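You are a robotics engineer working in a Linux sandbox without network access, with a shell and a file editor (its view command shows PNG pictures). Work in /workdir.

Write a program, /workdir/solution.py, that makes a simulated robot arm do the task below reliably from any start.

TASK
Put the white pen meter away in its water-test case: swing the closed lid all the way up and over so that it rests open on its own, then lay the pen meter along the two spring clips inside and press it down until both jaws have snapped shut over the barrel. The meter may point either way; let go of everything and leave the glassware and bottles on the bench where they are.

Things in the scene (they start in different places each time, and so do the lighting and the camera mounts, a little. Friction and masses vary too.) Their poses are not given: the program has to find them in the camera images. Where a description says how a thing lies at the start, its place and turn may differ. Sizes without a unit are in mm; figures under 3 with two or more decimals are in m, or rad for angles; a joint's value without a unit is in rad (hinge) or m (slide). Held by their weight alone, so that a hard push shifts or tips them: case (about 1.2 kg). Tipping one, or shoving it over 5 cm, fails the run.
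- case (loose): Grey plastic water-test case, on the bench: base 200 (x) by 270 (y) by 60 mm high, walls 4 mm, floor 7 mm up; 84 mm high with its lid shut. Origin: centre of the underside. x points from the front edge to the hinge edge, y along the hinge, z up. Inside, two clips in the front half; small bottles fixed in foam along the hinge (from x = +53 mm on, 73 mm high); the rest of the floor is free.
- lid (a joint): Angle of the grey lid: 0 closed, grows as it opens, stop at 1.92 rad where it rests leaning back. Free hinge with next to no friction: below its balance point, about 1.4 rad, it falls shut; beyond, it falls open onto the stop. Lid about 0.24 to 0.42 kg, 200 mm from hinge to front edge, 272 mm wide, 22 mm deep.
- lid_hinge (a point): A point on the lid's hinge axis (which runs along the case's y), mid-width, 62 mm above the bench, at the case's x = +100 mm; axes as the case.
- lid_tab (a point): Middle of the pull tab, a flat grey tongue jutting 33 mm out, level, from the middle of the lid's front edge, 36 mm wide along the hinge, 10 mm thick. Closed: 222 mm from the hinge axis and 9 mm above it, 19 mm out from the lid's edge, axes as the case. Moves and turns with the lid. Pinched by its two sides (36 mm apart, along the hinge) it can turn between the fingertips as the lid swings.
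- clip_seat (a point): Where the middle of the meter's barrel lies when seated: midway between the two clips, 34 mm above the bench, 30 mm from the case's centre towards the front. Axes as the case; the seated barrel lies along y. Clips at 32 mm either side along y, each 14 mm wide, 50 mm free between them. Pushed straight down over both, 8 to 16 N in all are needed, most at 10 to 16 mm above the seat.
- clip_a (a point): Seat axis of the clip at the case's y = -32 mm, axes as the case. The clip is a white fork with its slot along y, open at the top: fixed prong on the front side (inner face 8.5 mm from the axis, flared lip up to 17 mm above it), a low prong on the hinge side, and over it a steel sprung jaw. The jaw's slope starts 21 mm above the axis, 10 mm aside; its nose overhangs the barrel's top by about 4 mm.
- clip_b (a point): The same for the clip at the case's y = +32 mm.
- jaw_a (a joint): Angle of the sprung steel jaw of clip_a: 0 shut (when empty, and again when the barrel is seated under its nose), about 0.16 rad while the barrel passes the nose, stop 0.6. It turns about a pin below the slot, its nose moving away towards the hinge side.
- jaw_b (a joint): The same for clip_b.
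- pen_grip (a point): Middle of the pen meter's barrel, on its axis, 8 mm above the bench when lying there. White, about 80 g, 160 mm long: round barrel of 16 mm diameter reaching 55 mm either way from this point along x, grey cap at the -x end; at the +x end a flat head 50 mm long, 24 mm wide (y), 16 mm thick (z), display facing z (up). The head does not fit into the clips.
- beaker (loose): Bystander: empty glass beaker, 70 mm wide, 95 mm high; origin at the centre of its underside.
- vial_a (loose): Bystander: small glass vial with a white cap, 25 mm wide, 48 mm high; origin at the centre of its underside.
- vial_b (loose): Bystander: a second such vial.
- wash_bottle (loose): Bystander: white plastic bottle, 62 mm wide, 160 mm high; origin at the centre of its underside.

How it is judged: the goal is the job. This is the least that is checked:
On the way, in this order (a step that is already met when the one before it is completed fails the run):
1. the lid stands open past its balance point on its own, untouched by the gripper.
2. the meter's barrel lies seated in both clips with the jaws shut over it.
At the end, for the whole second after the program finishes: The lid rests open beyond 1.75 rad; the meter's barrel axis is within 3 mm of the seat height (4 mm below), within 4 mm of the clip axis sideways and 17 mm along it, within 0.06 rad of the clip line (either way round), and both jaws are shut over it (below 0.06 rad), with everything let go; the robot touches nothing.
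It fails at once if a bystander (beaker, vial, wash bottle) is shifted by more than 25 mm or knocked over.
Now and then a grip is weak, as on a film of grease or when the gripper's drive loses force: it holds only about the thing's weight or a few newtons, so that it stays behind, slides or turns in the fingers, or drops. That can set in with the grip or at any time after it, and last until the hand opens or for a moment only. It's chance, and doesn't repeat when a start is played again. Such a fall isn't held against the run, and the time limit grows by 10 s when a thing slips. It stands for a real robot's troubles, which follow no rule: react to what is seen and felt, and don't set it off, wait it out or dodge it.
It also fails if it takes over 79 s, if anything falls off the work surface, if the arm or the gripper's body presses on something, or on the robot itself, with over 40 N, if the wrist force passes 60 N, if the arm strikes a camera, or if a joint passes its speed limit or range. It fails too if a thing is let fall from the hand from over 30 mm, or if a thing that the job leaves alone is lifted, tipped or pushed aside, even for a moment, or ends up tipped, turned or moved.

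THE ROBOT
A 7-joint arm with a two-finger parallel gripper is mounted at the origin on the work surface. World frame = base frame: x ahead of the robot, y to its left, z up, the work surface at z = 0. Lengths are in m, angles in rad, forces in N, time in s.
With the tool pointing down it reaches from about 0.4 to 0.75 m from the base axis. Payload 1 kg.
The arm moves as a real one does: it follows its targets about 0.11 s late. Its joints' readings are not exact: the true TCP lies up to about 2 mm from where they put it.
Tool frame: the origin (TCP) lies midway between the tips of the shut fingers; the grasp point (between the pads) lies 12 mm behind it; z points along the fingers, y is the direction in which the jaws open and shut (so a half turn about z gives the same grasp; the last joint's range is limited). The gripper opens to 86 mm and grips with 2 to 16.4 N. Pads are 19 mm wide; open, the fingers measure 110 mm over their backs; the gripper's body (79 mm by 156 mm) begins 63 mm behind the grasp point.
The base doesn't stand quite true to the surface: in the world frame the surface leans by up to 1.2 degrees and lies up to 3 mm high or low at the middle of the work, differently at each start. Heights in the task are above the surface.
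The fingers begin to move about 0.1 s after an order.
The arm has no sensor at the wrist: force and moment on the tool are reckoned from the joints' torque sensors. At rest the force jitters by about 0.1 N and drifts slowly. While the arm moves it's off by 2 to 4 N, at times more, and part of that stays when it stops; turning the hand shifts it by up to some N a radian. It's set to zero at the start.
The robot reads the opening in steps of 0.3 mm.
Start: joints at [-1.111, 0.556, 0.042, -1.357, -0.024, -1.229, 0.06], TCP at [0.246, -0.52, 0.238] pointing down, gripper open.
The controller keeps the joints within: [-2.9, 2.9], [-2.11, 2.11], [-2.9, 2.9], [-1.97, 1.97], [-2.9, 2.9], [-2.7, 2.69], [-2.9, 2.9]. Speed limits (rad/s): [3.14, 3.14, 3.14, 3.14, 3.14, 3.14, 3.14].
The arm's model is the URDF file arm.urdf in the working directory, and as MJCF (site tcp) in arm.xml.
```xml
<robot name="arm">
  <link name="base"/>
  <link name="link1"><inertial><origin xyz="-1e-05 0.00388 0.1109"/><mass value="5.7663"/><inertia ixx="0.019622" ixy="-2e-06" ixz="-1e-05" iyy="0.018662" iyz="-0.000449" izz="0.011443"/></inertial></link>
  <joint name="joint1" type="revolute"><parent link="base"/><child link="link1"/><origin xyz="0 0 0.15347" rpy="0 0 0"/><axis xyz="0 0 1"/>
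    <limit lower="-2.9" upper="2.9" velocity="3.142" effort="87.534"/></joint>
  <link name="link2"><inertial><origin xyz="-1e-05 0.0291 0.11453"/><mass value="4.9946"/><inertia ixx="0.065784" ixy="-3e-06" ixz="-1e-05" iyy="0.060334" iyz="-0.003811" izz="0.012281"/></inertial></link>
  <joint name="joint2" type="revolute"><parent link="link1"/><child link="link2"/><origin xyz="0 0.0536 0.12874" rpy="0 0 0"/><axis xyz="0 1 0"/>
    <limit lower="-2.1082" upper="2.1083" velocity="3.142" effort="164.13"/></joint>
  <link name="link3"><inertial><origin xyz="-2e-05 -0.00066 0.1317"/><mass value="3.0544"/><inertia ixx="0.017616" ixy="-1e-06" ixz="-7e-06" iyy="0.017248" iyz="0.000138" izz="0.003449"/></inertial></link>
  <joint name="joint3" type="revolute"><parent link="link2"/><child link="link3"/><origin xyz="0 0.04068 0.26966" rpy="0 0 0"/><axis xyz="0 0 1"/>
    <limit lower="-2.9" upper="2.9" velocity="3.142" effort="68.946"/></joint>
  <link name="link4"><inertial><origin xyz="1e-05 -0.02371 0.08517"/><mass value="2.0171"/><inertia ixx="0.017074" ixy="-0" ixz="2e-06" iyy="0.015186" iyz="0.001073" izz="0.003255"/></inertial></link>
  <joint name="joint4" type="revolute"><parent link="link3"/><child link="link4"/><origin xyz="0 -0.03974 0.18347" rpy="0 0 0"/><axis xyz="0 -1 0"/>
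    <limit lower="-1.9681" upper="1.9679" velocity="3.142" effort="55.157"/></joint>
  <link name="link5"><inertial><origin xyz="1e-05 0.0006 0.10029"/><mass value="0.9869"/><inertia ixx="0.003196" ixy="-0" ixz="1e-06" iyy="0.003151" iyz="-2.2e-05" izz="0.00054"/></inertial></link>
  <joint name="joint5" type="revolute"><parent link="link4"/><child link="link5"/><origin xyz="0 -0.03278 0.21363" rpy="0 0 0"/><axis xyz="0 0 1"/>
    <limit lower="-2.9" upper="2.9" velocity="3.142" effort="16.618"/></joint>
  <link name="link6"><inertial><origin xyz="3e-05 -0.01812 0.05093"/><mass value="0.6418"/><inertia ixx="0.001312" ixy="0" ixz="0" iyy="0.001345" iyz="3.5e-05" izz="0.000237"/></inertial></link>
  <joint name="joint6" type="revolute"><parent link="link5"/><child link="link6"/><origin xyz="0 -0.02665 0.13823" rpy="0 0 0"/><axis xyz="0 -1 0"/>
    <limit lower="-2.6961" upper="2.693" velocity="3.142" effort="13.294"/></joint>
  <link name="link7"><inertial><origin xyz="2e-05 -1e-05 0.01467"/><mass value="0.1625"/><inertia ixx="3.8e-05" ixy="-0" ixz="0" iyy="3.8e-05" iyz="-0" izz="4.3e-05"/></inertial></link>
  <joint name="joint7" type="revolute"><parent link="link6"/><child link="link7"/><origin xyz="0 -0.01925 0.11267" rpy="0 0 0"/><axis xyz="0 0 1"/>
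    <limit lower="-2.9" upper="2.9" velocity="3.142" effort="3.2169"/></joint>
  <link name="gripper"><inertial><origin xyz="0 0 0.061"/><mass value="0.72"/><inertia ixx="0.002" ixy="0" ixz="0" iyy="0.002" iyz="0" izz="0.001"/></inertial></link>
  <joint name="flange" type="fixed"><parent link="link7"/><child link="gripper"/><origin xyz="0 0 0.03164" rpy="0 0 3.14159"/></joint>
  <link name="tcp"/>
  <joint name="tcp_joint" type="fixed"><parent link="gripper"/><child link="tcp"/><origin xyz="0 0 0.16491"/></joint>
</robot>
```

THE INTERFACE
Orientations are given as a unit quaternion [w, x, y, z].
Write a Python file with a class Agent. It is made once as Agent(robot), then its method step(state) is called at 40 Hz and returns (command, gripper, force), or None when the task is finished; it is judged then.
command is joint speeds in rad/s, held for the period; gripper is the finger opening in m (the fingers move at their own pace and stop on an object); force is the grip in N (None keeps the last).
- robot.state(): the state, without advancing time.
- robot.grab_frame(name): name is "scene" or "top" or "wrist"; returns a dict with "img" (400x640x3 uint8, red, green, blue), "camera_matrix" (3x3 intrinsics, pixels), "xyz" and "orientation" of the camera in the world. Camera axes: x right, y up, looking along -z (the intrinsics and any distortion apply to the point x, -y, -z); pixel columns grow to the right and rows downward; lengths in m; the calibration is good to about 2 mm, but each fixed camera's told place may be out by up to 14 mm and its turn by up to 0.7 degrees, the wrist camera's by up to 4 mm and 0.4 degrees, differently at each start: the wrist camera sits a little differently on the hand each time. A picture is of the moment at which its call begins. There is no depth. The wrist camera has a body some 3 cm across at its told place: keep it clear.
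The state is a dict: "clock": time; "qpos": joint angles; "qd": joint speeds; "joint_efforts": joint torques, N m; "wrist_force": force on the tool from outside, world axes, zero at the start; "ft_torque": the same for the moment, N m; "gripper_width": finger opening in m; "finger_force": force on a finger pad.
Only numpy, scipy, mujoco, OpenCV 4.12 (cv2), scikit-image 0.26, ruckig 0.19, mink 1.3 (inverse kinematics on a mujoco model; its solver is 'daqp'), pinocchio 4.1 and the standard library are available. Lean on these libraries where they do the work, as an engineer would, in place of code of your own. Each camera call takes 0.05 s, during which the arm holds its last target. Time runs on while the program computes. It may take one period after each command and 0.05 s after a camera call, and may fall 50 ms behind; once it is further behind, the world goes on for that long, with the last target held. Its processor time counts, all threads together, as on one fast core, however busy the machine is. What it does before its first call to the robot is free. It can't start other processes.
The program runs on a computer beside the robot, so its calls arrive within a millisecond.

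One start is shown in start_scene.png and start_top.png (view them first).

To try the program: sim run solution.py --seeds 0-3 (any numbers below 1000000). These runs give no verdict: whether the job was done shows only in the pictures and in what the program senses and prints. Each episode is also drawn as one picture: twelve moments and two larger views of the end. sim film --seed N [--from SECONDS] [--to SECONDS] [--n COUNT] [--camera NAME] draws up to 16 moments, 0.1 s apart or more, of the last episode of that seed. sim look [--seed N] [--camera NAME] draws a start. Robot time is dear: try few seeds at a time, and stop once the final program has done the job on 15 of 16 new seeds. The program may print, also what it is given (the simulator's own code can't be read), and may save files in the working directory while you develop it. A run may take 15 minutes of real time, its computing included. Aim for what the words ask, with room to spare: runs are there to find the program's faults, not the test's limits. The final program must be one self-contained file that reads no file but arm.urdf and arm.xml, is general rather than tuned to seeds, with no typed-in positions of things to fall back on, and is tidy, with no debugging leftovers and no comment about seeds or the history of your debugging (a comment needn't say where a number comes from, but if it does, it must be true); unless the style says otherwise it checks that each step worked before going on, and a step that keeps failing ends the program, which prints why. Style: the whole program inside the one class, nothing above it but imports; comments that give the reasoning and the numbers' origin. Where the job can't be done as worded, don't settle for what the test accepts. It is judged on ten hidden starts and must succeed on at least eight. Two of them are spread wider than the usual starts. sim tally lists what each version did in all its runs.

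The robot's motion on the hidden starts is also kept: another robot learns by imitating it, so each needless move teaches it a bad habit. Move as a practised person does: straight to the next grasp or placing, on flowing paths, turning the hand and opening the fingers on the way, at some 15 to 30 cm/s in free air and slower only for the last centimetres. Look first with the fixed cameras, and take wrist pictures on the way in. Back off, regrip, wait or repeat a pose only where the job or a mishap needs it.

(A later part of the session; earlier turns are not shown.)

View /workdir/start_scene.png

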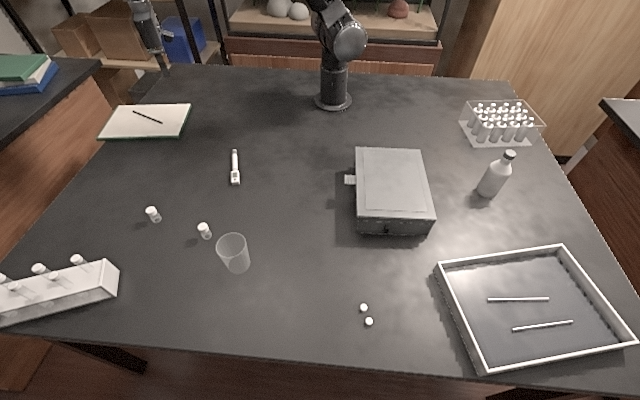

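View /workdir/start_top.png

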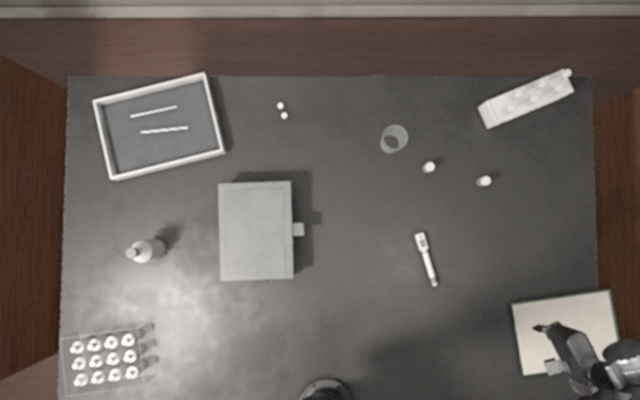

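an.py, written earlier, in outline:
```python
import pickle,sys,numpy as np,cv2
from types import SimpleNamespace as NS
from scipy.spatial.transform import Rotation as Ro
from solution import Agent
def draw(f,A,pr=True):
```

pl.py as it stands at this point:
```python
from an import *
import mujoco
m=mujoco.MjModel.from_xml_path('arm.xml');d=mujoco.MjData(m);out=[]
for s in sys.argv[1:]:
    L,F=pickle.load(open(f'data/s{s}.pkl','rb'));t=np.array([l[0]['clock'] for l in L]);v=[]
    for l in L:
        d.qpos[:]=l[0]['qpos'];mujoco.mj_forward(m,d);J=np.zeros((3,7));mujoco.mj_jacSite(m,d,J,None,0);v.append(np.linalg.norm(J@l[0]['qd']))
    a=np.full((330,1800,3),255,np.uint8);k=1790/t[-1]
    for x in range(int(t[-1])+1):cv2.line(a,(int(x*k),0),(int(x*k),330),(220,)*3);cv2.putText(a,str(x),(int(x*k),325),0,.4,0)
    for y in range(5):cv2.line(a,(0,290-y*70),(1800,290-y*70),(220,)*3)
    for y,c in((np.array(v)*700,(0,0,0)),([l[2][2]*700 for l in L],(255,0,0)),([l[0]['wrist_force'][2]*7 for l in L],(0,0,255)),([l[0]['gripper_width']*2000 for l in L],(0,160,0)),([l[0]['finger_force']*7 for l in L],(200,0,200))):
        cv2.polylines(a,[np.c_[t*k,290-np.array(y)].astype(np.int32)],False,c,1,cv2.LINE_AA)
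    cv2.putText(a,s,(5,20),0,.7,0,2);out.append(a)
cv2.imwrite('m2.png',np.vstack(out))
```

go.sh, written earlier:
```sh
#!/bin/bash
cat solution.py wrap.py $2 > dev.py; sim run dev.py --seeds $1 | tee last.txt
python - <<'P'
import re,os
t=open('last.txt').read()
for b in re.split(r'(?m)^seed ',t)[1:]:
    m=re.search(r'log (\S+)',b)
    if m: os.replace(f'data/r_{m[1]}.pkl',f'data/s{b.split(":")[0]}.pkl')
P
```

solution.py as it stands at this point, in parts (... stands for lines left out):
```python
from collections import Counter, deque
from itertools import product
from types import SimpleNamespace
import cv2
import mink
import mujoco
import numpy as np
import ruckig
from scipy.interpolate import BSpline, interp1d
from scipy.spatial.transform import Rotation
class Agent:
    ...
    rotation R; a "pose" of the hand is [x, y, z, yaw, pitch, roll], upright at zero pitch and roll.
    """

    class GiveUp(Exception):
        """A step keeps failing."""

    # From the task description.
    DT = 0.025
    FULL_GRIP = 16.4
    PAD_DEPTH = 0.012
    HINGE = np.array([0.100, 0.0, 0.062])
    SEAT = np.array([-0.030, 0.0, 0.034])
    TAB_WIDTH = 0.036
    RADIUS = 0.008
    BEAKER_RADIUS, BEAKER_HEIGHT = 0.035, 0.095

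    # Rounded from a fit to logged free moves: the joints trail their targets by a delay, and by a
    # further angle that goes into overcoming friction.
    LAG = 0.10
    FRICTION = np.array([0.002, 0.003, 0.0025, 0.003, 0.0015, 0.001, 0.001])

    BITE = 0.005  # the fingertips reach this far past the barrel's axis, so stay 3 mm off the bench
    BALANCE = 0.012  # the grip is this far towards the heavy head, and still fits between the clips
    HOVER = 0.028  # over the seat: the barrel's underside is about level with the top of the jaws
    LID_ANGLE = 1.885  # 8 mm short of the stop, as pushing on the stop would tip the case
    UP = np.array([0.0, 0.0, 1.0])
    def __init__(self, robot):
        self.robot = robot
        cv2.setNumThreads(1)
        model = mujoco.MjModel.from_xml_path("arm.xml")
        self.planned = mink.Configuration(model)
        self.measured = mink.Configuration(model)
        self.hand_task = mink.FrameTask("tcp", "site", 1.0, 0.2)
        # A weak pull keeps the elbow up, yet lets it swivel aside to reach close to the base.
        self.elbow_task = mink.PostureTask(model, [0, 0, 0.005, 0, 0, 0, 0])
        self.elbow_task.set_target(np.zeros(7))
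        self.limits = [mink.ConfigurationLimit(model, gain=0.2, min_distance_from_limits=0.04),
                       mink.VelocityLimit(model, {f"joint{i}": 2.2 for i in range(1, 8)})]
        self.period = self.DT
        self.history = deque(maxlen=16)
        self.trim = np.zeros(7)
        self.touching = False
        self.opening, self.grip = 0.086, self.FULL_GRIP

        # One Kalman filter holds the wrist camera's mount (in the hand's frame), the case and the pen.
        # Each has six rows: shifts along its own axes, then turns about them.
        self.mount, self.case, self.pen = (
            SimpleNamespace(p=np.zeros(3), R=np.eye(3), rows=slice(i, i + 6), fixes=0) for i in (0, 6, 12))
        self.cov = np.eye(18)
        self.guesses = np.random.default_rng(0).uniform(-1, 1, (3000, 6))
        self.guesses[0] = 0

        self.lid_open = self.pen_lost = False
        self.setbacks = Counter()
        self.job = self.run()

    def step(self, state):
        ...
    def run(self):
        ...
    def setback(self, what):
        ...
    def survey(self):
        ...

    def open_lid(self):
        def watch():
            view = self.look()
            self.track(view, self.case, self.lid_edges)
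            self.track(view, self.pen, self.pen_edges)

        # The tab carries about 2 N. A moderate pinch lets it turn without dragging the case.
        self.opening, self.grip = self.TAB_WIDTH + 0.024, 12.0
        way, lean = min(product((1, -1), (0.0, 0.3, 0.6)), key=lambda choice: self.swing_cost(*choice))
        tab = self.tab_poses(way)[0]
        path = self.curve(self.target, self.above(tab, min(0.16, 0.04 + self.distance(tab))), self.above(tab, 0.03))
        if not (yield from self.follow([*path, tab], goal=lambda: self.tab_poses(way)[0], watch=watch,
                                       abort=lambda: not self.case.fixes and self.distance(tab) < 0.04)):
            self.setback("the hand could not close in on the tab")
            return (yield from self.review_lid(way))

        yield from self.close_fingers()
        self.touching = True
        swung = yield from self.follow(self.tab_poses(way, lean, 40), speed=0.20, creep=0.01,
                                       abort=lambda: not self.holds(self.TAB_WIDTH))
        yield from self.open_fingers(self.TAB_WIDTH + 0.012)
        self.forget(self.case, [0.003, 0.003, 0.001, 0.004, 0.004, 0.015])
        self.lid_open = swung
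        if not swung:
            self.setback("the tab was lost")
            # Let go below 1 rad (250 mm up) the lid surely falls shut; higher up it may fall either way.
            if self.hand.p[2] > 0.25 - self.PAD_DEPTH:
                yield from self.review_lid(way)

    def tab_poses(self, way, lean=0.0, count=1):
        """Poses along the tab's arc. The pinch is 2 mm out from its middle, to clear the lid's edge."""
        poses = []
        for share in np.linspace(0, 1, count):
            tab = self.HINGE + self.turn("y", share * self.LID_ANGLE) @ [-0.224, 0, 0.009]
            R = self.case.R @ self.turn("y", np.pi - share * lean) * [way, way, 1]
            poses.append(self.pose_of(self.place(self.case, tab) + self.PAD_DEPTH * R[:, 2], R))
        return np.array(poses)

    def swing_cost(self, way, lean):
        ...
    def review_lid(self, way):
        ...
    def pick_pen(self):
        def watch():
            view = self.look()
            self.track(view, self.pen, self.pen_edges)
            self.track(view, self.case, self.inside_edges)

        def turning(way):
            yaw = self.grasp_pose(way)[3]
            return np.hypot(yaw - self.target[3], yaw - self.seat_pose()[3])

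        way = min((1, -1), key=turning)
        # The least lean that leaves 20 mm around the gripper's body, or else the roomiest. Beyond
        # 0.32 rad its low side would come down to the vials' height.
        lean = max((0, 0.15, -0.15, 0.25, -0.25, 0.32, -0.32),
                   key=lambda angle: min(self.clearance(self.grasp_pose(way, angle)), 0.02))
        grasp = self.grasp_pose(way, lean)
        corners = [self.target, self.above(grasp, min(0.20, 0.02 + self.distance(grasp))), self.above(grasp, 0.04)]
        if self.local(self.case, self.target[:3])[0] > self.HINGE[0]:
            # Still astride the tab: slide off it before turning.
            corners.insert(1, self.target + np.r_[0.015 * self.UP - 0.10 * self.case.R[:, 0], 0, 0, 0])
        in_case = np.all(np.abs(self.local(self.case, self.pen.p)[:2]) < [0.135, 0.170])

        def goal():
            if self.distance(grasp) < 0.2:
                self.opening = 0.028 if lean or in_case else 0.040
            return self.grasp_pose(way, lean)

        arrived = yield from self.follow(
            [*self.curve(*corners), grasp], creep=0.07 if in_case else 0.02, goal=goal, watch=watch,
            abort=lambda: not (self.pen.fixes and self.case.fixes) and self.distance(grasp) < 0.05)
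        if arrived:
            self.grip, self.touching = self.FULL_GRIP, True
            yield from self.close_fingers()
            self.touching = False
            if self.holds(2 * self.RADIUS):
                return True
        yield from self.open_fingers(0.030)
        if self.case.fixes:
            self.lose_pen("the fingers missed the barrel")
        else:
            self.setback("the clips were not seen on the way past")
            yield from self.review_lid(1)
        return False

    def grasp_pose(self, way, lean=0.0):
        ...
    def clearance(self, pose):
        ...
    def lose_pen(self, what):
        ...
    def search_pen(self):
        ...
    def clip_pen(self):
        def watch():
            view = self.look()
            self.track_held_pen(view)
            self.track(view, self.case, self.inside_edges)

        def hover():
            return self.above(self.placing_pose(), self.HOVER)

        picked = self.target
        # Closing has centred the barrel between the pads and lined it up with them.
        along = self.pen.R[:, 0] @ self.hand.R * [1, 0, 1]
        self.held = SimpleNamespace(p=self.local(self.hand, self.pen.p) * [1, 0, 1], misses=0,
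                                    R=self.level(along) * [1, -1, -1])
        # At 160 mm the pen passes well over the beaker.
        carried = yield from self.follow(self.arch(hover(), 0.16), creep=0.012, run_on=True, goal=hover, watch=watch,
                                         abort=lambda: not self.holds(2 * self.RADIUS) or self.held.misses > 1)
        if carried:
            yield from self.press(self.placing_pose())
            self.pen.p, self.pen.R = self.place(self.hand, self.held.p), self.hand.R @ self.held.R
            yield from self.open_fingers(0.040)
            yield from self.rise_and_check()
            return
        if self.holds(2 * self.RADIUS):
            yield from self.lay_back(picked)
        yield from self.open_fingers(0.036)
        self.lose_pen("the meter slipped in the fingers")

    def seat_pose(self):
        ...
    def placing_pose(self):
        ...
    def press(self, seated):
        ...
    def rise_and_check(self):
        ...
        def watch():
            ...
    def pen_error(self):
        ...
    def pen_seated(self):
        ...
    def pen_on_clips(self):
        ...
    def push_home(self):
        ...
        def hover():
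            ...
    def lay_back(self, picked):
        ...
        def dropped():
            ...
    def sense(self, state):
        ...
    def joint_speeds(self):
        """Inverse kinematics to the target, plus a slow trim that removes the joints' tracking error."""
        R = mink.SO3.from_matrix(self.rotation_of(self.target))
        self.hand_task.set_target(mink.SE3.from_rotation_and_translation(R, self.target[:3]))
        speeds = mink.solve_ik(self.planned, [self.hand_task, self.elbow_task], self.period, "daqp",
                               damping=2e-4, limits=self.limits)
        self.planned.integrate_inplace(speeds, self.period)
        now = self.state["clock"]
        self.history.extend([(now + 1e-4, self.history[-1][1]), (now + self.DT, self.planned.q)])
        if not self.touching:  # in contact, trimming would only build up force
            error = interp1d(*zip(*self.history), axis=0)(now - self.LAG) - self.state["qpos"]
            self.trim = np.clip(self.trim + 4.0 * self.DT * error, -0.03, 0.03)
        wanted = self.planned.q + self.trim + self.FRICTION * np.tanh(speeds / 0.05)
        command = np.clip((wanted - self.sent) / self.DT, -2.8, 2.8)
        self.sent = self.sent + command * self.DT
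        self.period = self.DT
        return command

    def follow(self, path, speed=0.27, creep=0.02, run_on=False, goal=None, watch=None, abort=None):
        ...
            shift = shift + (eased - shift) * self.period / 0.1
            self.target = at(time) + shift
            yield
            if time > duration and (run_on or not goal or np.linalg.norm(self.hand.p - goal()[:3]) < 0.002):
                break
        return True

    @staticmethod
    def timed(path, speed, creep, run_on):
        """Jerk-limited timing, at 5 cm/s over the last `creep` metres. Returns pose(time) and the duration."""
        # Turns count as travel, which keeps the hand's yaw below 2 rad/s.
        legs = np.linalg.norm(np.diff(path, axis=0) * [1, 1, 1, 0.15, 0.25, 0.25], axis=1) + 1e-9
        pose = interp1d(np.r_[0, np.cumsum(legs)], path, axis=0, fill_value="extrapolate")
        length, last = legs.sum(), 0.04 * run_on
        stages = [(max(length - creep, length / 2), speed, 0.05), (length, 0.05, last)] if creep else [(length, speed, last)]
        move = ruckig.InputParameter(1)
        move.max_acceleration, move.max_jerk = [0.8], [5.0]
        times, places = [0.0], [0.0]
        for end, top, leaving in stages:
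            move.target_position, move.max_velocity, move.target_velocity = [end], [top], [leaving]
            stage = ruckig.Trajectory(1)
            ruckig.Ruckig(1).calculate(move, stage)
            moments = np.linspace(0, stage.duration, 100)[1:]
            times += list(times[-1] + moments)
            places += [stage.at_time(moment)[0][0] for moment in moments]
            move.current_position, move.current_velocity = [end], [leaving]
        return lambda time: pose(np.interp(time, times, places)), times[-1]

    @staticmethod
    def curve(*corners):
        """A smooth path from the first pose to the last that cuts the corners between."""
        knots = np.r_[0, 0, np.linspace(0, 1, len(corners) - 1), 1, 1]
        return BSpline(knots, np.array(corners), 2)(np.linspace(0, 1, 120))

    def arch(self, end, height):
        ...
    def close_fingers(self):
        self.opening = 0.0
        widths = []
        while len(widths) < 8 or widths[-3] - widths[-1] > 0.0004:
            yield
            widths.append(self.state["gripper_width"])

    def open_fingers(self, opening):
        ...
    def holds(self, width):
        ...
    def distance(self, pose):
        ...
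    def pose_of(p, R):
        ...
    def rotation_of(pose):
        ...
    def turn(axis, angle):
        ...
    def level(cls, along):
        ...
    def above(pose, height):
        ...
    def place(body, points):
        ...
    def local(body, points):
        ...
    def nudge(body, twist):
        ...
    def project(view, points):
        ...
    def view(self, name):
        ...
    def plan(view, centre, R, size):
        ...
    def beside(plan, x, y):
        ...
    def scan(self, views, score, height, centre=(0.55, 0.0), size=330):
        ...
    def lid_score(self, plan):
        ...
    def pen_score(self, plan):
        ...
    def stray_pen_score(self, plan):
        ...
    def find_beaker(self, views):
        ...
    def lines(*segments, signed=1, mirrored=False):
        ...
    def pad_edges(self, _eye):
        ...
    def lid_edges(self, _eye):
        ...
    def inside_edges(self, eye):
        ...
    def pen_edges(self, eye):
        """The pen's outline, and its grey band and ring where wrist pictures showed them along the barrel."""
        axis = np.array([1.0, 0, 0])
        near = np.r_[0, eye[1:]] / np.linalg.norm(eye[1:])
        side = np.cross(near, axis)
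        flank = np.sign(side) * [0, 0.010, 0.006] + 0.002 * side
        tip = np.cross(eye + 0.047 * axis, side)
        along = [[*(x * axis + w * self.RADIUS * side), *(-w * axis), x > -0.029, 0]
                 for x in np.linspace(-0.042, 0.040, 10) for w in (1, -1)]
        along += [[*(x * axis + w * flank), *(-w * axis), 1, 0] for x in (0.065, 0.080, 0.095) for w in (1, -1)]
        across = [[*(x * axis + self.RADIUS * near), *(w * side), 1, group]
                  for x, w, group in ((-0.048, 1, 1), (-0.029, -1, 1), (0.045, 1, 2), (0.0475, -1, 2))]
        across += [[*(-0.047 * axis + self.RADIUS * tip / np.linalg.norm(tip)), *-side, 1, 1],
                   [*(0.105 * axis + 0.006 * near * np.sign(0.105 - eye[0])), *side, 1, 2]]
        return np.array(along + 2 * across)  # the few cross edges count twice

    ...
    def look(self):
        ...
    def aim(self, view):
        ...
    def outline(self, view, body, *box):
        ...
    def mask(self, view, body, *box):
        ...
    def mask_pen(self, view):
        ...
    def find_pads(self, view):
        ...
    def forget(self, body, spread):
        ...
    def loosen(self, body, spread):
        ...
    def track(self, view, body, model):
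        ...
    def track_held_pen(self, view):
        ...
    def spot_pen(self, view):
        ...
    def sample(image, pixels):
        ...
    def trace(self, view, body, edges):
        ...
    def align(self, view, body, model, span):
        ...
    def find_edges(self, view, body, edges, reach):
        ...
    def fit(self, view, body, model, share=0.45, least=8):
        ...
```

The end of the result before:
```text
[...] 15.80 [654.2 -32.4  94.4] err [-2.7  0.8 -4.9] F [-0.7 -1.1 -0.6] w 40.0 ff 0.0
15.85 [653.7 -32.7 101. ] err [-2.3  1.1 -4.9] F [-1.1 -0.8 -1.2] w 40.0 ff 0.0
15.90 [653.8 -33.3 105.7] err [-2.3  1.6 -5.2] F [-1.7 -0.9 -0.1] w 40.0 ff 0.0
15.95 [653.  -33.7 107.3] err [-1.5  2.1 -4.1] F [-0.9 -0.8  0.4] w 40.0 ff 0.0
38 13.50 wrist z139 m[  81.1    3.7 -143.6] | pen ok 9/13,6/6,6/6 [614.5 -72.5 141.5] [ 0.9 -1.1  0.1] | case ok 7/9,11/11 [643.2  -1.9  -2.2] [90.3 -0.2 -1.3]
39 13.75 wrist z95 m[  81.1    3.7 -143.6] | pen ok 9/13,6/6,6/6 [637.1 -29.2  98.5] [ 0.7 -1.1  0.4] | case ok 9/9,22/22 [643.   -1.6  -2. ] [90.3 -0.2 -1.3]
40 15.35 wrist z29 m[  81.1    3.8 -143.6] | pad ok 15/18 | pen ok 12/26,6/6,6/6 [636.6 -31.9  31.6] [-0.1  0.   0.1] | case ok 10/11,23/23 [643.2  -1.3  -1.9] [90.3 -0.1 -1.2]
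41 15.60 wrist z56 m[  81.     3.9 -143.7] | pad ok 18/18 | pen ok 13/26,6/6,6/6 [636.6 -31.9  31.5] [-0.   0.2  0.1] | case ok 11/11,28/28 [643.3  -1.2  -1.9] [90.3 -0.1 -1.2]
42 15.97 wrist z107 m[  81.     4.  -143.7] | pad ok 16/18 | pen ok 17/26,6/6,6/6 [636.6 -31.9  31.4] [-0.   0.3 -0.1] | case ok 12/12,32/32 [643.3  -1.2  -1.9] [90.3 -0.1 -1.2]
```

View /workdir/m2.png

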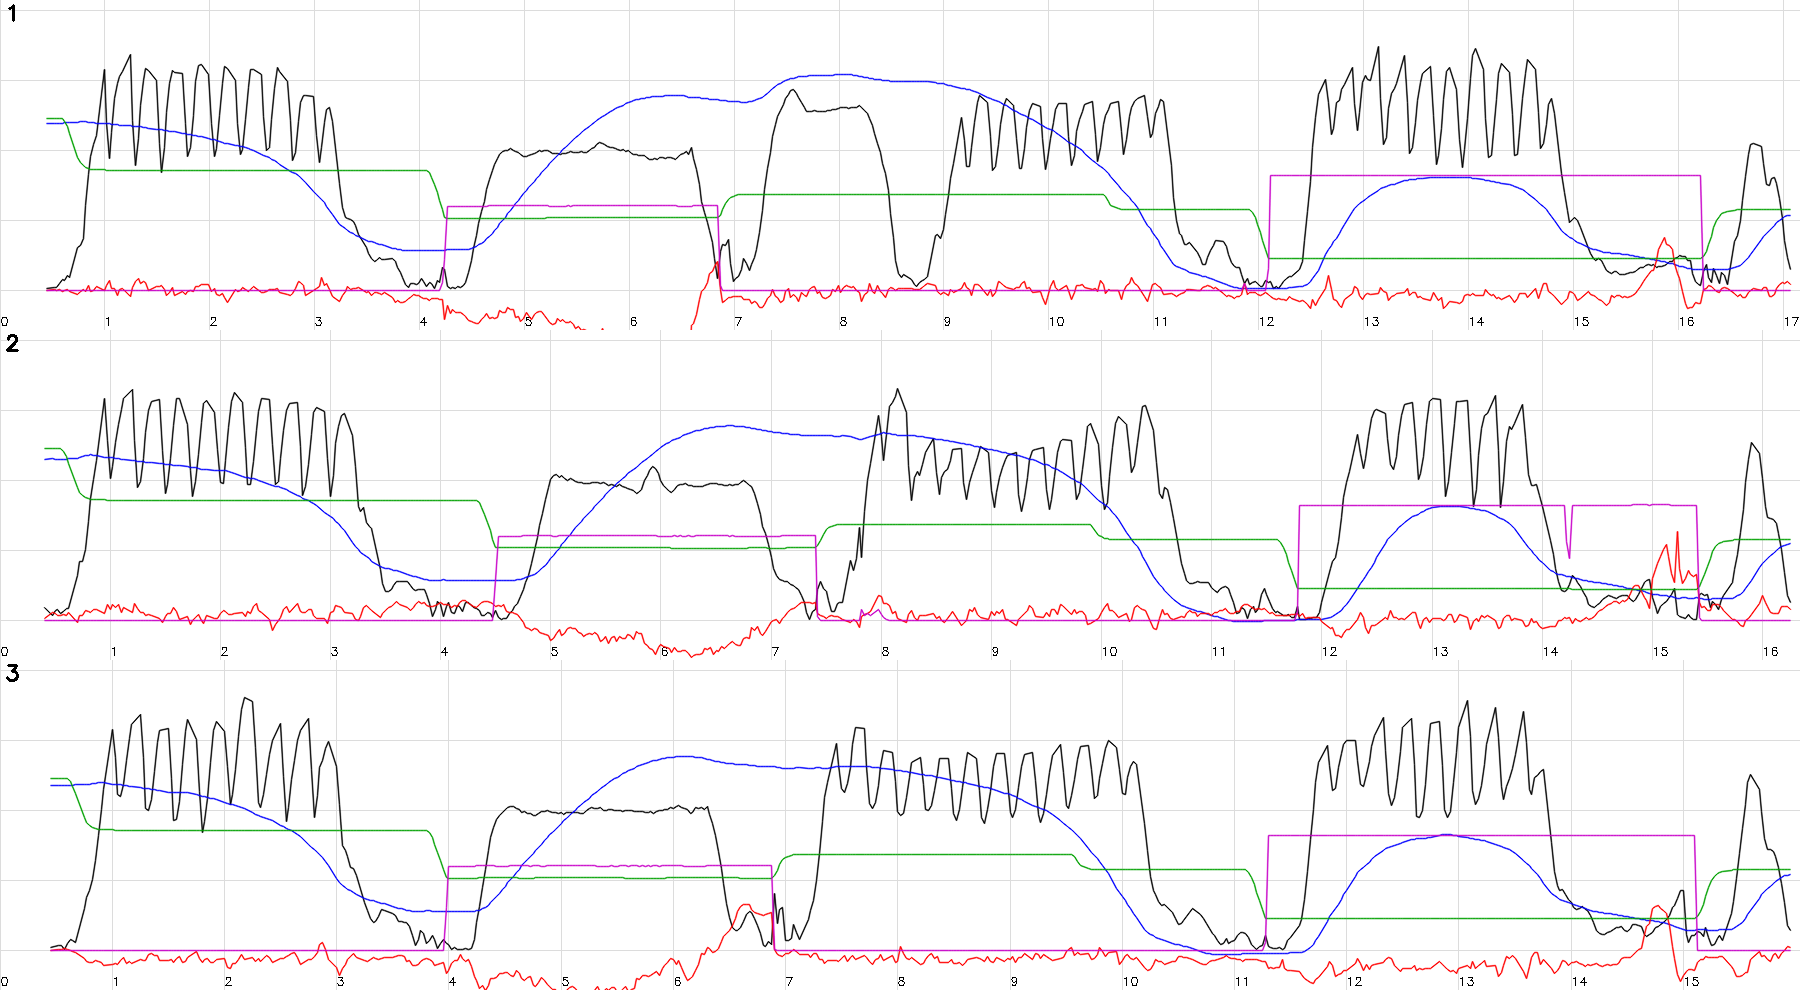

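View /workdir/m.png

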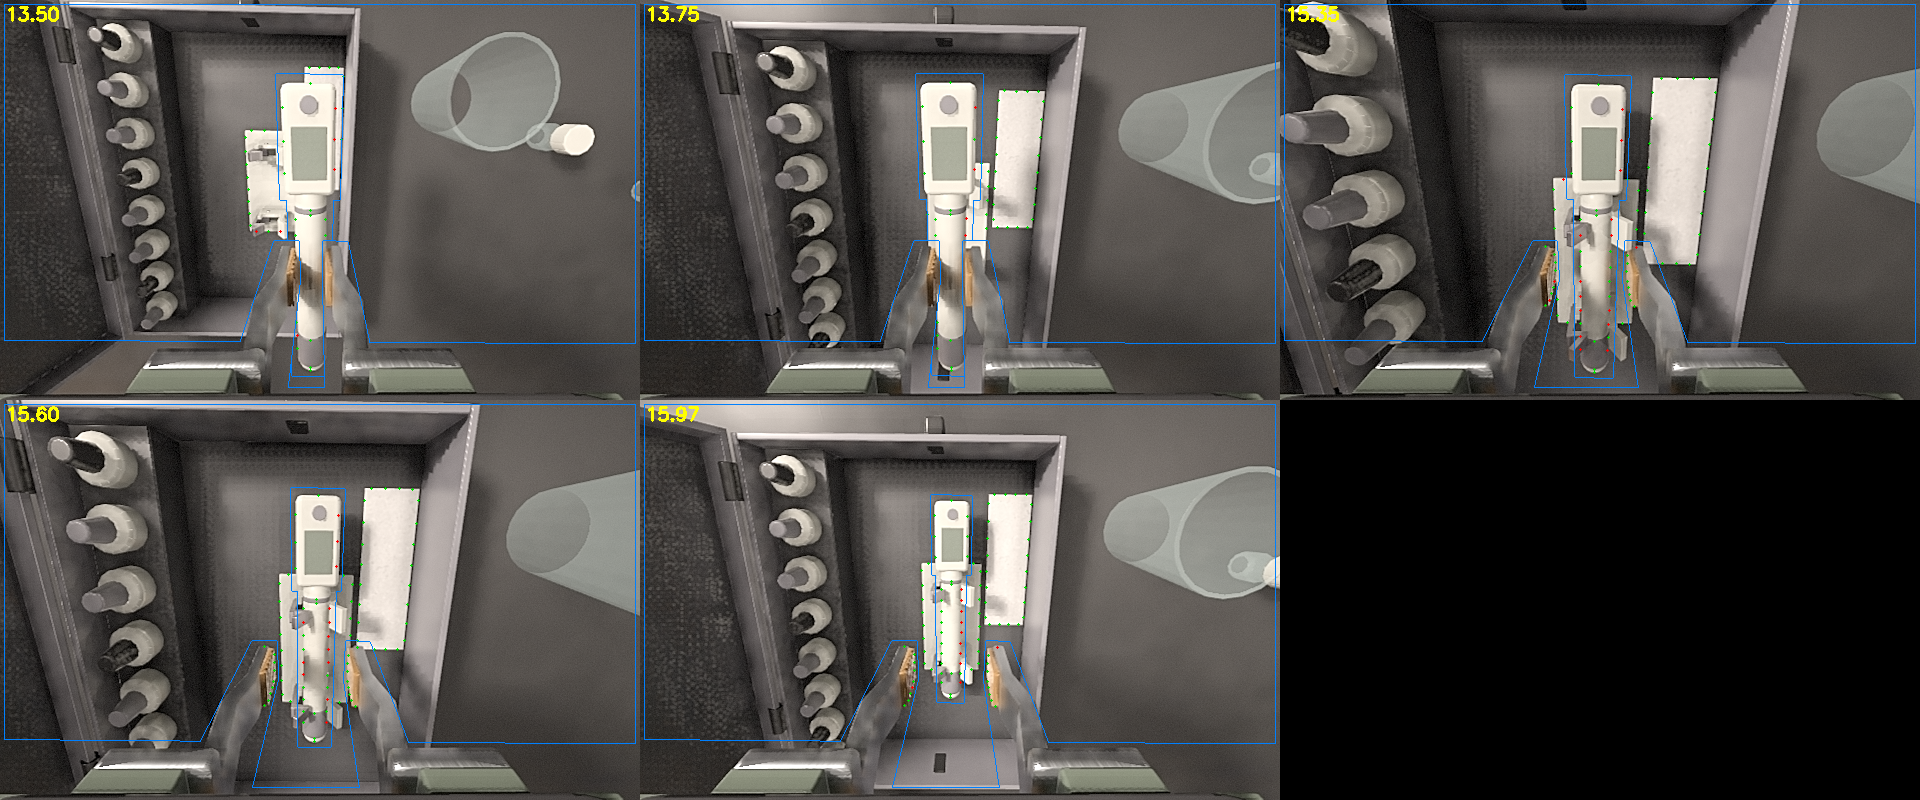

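```bash
cd /workdir; cat > t13.py <<'E'
from an import *
import glob
np.set_printoptions(precision=2)
sets=[[(l[0],l[1][0]) for l in pickle.load(open(f,'rb'))[0]][1:] for f in sorted(glob.glob('data/p_*'))]+[[(l[0],l[4][0]) for l in pickle.load(open(f'data/s{s}.pkl','rb'))[0]][1:] for s in range(4)]
for j in (0,1,3,6):
  for name,SS in (('probe',sets[:2]),('all',sets)):
    X=[];y=[]
    for S in SS:
        t=np.array([s['clock'] for s,_ in S]);k=np.r_[0,np.cumsum(np.rint(np.diff(t)/.025))].astype(int);u=np.zeros(k[-1]+1);u[k[1:]-1]=[c[j] for _,c in S[:-1]]
        for kk,(s,_) in zip(k,S):
            if kk>18:X.append(u[kk-18:kk][::-1]);y.append(s['qd'][j])
    X=np.array(X);h=np.linalg.lstsq(X,y,rcond=None)[0];print(j+1,name,h,'res %.3f'%np.std(y-X@h))
  for p in ([0,0],[2,0,0,2],[.5,2.5,0,0,2.5,.5],[.3,2.7,0,0,2.7,.3],[0,3,0,0,3,0],[1.3,0,2.7,0,0,2.7,0,1.3]):
    r=np.convolve(np.array(p)-1.,h);print('   ',p,'%.2f %.2f'%(r.min(),r.max()))
A=Agent(None);rows=[]
for s in (1,2,3):
    for f in pickle.load(open(f'data/s{s}.pkl','rb'))[1]:
        for n,ok,e,p,R,vp,vR,free in f['fits']:
            if n=='pen' and ok and f['hand'][0][2]<.15 and p[2]<.02:
                v=NS(p=vp,R=vR,K=f['K'],free=free,grey=cv2.GaussianBlur(cv2.cvtColor(f['rgb'],cv2.COLOR_RGB2GRAY).astype(np.float32),(0,0),.8));A.hand=None
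                u,nr,miss,found,vis=A.find_edges(v,NS(p=p,R=R),e,3);m=np.where(found,miss,np.nan);print(s,((vp-p)@R*1e3).round(),'cap %.2f side %.2f head %.2f'%(np.nanmean(m[:4]),np.nanmean(m[4:20]),np.nanmean(m[20:26])),m[26:32])
E
python t13.py 2>/dev/null
```

```text
1 probe [ 0.08 -0.18  0.44 -0.05  0.52 -0.08  0.39 -0.24  0.26 -0.3   0.27 -0.26  0.3  -0.25  0.29 -0.27  0.1  -0.01] res 0.012
1 all [ 0.01  0.07  0.15  0.21  0.24  0.2   0.12  0.04 -0.01 -0.03 -0.   -0.01  0.   -0.    0.01  0.01  0.01  0.  ] res 0.014
    [0, 0] -0.45 0.04
    [2, 0, 0, 2] -0.10 0.08
    [0.5, 2.5, 0, 0, 2.5, 0.5] -0.03 0.04
    [0.3, 2.7, 0, 0, 2.7, 0.3] -0.03 0.03
    [0, 3, 0, 0, 3, 0] -0.05 0.05
    [1.3, 0, 2.7, 0, 0, 2.7, 0, 1.3] -0.04 0.06
2 probe [ 1.12 -2.38  2.66 -2.24  2.74 -2.31  2.58 -2.45  2.5  -2.47  2.5  -2.48  2.49 -2.48  2.47 -2.5   1.37 -0.07] res 0.013
2 all [-0.04  0.05  0.16  0.27  0.26  0.2   0.09  0.04  0.    0.    0.   -0.02 -0.03 -0.01 -0.01  0.01  0.02  0.02] res 0.016
    [0, 0] -0.53 0.04
    [2, 0, 0, 2] -0.17 0.14
    [0.5, 2.5, 0, 0, 2.5, 0.5] -0.08 0.09
    [0.3, 2.7, 0, 0, 2.7, 0.3] -0.10 0.07
    [0, 3, 0, 0, 3, 0] -0.12 0.05
    [1.3, 0, 2.7, 0, 0, 2.7, 0, 1.3] -0.06 0.07
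4 probe [-0.06 -0.01  0.34  0.13  0.34  0.02  0.18 -0.09  0.14 -0.1   0.14 -0.11  0.12 -0.11  0.13 -0.11  0.1  -0.03] res 0.015
4 all [-0.02  0.1   0.2   0.24  0.18  0.12  0.04  0.03  0.01  0.03  0.02  0.    0.01  0.02  0.01  0.   -0.01 -0.  ] res 0.020
    [0, 0] -0.44 0.02
    [2, 0, 0, 2] -0.16 0.12
    [0.5, 2.5, 0, 0, 2.5, 0.5] -0.08 0.10
    [0.3, 2.7, 0, 0, 2.7, 0.3] -0.10 0.10
    [0, 3, 0, 0, 3, 0] -0.13 0.08
    [1.3, 0, 2.7, 0, 0, 2.7, 0, 1.3] -0.08 0.08
7 probe [ 0.02  0.23  0.19  0.17  0.11  0.1   0.05  0.05  0.02  0.03  0.    0.02 -0.01  0.01 -0.01  0.01 -0.    0.  ] res 0.005
7 all [0.02 0.21 0.2  0.16 0.12 0.09 0.06 0.04 0.03 0.02 0.01 0.01 0.01 0.   0.   0.   0.   0.  ] res 0.016
    [0, 0] -0.41 -0.00
    [2, 0, 0, 2] -0.23 0.19
    [0.5, 2.5, 0, 0, 2.5, 0.5] -0.20 0.20
    [0.3, 2.7, 0, 0, 2.7, 0.3] -0.19 0.21
    [0, 3, 0, 0, 3, 0] -0.18 0.21
    [1.3, 0, 2.7, 0, 0, 2.7, 0, 1.3] -0.20 0.19
1 [ 99.   3. 253.] cap -0.25 side -0.09 head -0.17 [ 0.    0.75 -0.5   0.75 -0.75  0.5 ]
1 [ 94.  -7. 193.] cap -0.50 side -0.20 head -0.33 [ 0.    0.75 -0.75  1.25 -1.    0.75]
1 [ 91. -10. 161.] cap -0.06 side -0.11 head -0.08 [ 0.25  1.   -0.5   1.25 -1.25  0.75]
1 [ 94.  -9. 150.] cap 0.12 side -0.17 head -0.42 [ 0.    0.25 -0.25  0.75 -1.    0.75]
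1 [ 91.  -6. 139.] cap -0.88 side -0.38 head -0.75 [-0.25  0.25  0.    1.   -0.75  0.25]
2 [119.   7. 282.] cap 0.00 side -0.22 head -0.29 [ 0.25  0.75 -0.25  0.   -0.5   1.75]
2 [ 99.  -2. 224.] cap -0.25 side -0.12 head -0.12 [-0.5   0.75  0.    0.   -0.5   2.25]
2 [ 97.  -2. 170.] cap 0.50 side 0.09 head -0.42 [-0.25  0.75  0.    0.   -0.75   nan]
2 [ 96.  -2. 152.] cap -0.19 side -0.12 head -0.50 [ 0.   1.   0.5  0.  -1.   nan]
2 [ 96.  -4. 141.] cap 0.62 side 0.08 head -0.21 [ 0.    1.25  0.5   0.75 -0.5    nan]
3 [102.   6. 252.] cap -0.31 side -0.27 head -0.46 [ 0.25  0.75 -0.5   0.5  -0.25  0.5 ]
3 [ 94.  -4. 190.] cap -0.44 side -0.22 head -0.54 [-0.25  1.   -0.25  1.25 -0.5   1.  ]
3 [ 92.  -5. 158.] cap 0.19 side -0.25 head -0.58 [ 0.25  1.5  -0.5   1.25 -0.25  1.  ]
3 [ 93.  -4. 146.] cap 0.25 side -0.14 head -0.83 [ 0.    1.    0.    1.   -0.25  1.75]
3 [ 93.  -4. 140.] cap -0.67 side -0.30 head -1.12 [ 0.    1.75  0.    1.   -0.25  0.5 ]
```

```bash
cd /workdir; cat > ed.py <<'E'
def edit(*pairs):
    s=open('solution.py').read()
    for a,b in pairs:
        if isinstance(a,tuple):
            i=s.index(a[0]);j=s.index(a[1],i);s=s[:i]+b+s[j:]
        else:
            assert s.count(a)==1,(s.count(a),a);s=s.replace(a,b)
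    open('solution.py','w').write(s)
E
python - <<'E'
from ed import edit
edit(
(("    # Rounded from a fit","    BITE ="),'''    # A picture stalls the arm's target for two periods. The two steps before and the two after it make up
    # for that; each is (periods of travel, periods by which the target then leads). Their deviations from
    # steady motion cancel up to the second moment, so that the arm's own lag smooths them out.
    PICTURE_STEPS = ((0.5, -0.5), (2.5, 1.0), (2.5, 0.5), (0.5, 0.0))

'''),
("    DT = 0.025\n","    DT = 0.025\n    LAG = 0.11\n"),
("        self.period = self.DT\n        self.history = deque(maxlen=16)","        self.stride, self.lead = 1.0, 0.0\n        self.history = deque(maxlen=16)"),
(("        speeds = mink.solve_ik","    @staticmethod\n    def timed"),'''        period = self.stride * self.DT
        speeds = mink.solve_ik(self.planned, [self.hand_task, self.elbow_task], period, "daqp",
                               damping=2e-4, limits=self.limits)
        self.planned.integrate_inplace(speeds, period)
        now = self.state["clock"]
        self.history.append((now + (1 + self.lead) * self.DT, self.planned.q))
        self.stride, self.lead = 1.0, 0.0
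        if not self.touching:  # in contact, trimming would only build up force
            error = interp1d(*zip(*self.history), axis=0)(now - self.LAG) - self.state["qpos"]
            self.trim = np.clip(self.trim + 3.0 * self.DT * error, -0.03, 0.03)
        command = np.clip((self.planned.q + self.trim - self.sent) / self.DT, -2.8, 2.8)
        self.sent = self.sent + command * self.DT
        return command

    def follow(self, path, speed=0.27, creep=0.0, run_on=False, goal=None, give=None, watch=None, abort=None):
        """Moves along a list of poses. Returns False if abort() or a bump cut the move short.

        watch() takes a picture every 0.55 s, and every 0.25 s within 16 cm of the end. The path is
        eased over to end at the latest goal(), and displaced at once by give().
        """
        at, duration = self.timed(np.array(path), speed, creep, run_on)
        time, waited, steps = 0.0, 0, []
        shift = eased = self.target - path[0]
        self.lift_forces = deque([self.state["wrist_force"][2]], maxlen=12)
        while time < duration + 0.5:
            self.lift_forces.append(self.state["wrist_force"][2])
            # 12 N is three times the force reading's usual error on the move.
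            if (abort and abort()) or (not self.touching and self.lift_forces[-1] > self.lift_forces[0] + 12):
                return False
            waited += 1
            if watch and time < duration - 0.1 and waited >= (8 if self.distance(path[-1]) < 0.16 else 20):
                waited, steps = 0, list(self.PICTURE_STEPS)
            if len(steps) == 2:
                watch()
            if steps:
                self.stride, self.lead = steps.pop(0)
            period = self.stride * self.DT
            time += period
            eased = eased + ((goal() - path[-1] if goal else 0) - eased) * period / 0.1
            shift = shift + (eased - shift) * period / 0.1
            self.target = at(time) + shift + (give() if give else 0)
            yield
            if time > duration and (run_on or not goal or np.linalg.norm(self.hand.p - goal()[:3]) < 0.003):
                break
        return True

'''),
("        move.max_acceleration, move.max_jerk = [0.8], [5.0]\n","        # Braking is the gentler, so that the arm has steadied by the time it arrives.\n        move.max_acceleration, move.min_acceleration, move.max_jerk = [0.8], [-0.4], [6.0]\n"),
(("        widths = []\n","    def holds"),'''        self.touching = True
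        for _ in range(40):
            yield
            if self.state["finger_force"] > 0.8 * self.grip or self.state["gripper_width"] < 0.004:
                break

    def open_fingers(self, opening):
        """Waits only until the pads have come free; they open the rest on the way."""
        self.opening = opening
        free = min(opening - 0.002, self.state["gripper_width"] + 0.002)
        for _ in range(40):
            yield
            if self.state["gripper_width"] > free:
                break
        self.touching = False

'''),
('''        if not (yield from self.follow([*path, tab], goal=lambda''','''        if not (yield from self.follow([*path, tab], creep=0.012, goal=lambda'''),
("A moderate pinch lets it turn without dragging the case.","A light pinch lets it turn and creep without dragging the case."),
("self.TAB_WIDTH + 0.024, 12.0","self.TAB_WIDTH + 0.022, 8.0"),
(("        self.touching = True\n        swung =","        self.forget(self.case, [0.003"),'''        swung = yield from self.swing(self.tab_poses(way, lean, 40), zero)
        yield from self.open_fingers(self.TAB_WIDTH + 0.026)
'''),
('''            return (yield from self.review_lid(way))

''','''            return (yield from self.review_lid(way))

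        zero = self.state["wrist_force"]
'''),
("    def tab_poses(",'''    def swing(self, arc, zero):
        """Follows the arc, yielding along the lid: a few millimetres' error there would lift or drag the case."""
        def give():
            nonlocal slack
            outward = self.case.R @ ((self.local(self.case, self.hand.p) - self.HINGE) * [1, 0, 1])
            outward /= np.linalg.norm(outward)
            force = (self.state["wrist_force"] - zero) @ outward
            # 1.5 mm/s for each newton beyond the first, which may be the reading's own error.
            slack = np.clip(slack + 0.0015 * self.DT * (force - np.clip(force, -1, 1)), -0.005, 0.005)
            return np.r_[slack * outward, 0, 0, 0]

        slack = 0.0
        return (yield from self.follow(arc, speed=0.21, give=give, abort=lambda: not self.holds(self.TAB_WIDTH)))

    def tab_poses('''),
("0.015 * self.UP - 0.10 * self.case.R[:, 0], 0, 0, 0])","0.03 * self.UP - 0.10 * self.case.R[:, 0], 0, 0, 0])\n            corners.insert(1, 0.8 * corners[0] + 0.2 * corners[1])"),
("0.07 if in_case else 0.02","0.07 if in_case else 0.012"),
("self.grip, self.touching = self.FULL_GRIP, True","self.grip = self.FULL_GRIP"),
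("self.arch(hover(), 0.16), creep=0.012","self.arch(hover(), 0.16), creep=0.008"),
(("        flank = np.sign","        return np.array(along + 2"),'''        # The head's outline is formed by whichever of its long edges are seen farthest to either side.
        corners = np.array(list(product([0], (-0.011, 0.011), (-0.007, 0.007))))
        spread = corners @ side / (np.linalg.norm(eye[1:]) - corners @ near)
        tip = np.cross(eye + 0.047 * axis, side)
        along = [[*(x * axis + w * self.RADIUS * side), *(-w * axis), x > -0.0285, 0]
                 for x in np.linspace(-0.042, 0.040, 10) for w in (1, -1)]
        along += [[*(x * axis + corners[np.argmax(w * spread)] + w * 0.001 * side), *(-w * axis), 1, 0]
                  for x in (0.065, 0.080, 0.095) for w in (1, -1)]
        across = [[*(x * axis + self.RADIUS * near), *(w * side), 1, group]
                  for x, w, group in ((-0.048, 1, 1), (-0.0285, -1, 1), (0.045, 1, 2), (0.048, -1, 2))]
        across += [[*(-0.0473 * axis + self.RADIUS * tip / np.linalg.norm(tip)), *-side, 1, 1],
                   [*(0.1045 * axis + 0.005 * near * np.sign(0.105 - eye[0])), *side, 1, 2]]
'''),
)
E
sed -i 's/290-/250-/g' pl.py; ./go.sh 1,68,14,36 | grep -v drawn; python pl.py 1 68 14 36
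```

View /workdir/m2.png

```text
seed 1: ran (17.87 s, 0.33 s of it while the program computed)
  peaks (forces smoothed over 0.04 s; joint_speed as a share of its limit): {'wrist_N': 8.2, 'joint_speed': 0.38}
  printed:
    Done: the lid is open and the meter is seated in both clips.
    pen-seat [ 2.   5.7 -0.1] [0.002 1.    0.013] fixes 4 beaker None
    log b6ef68a9
seed 68: ran (16.35 s, 0.3 s of it while the program computed)
  peaks (forces smoothed over 0.04 s; joint_speed as a share of its limit): {'wrist_N': 10.07, 'joint_speed': 0.31}
  printed:
    Done: the lid is open and the meter is seated in both clips.
    pen-seat [-0.1 -1.8  0.6] [0.007 1.    0.005] fixes 4 beaker [ 0.73412788 -0.21052124  0.095     ]
    log cdafe70b
seed 14: ran (15.59 s, 0.29 s of it while the program computed)
  peaks (forces smoothed over 0.04 s; joint_speed as a share of its limit): {'wrist_N': 9.4, 'joint_speed': 0.47}
  printed:
    Done: the lid is open and the meter is seated in both clips.
    pen-seat [-0.  -0.3  1. ] [0.001 1.    0.006] fixes 4 beaker [ 0.77865513 -0.21467334  0.095     ]
    log 462561f5
seed 36: ran (15.06 s, 0.33 s of it while the program computed)
  peaks (forces smoothed over 0.04 s; joint_speed as a share of its limit): {'wrist_N': 8.41, 'joint_speed': 0.43}
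  printed:
    Done: the lid is open and the meter is seated in both clips.
    pen-seat [-0.5  5.1  0.1] [0.007 1.    0.012] fixes 3 beaker None
    log d9032641
4 run
```

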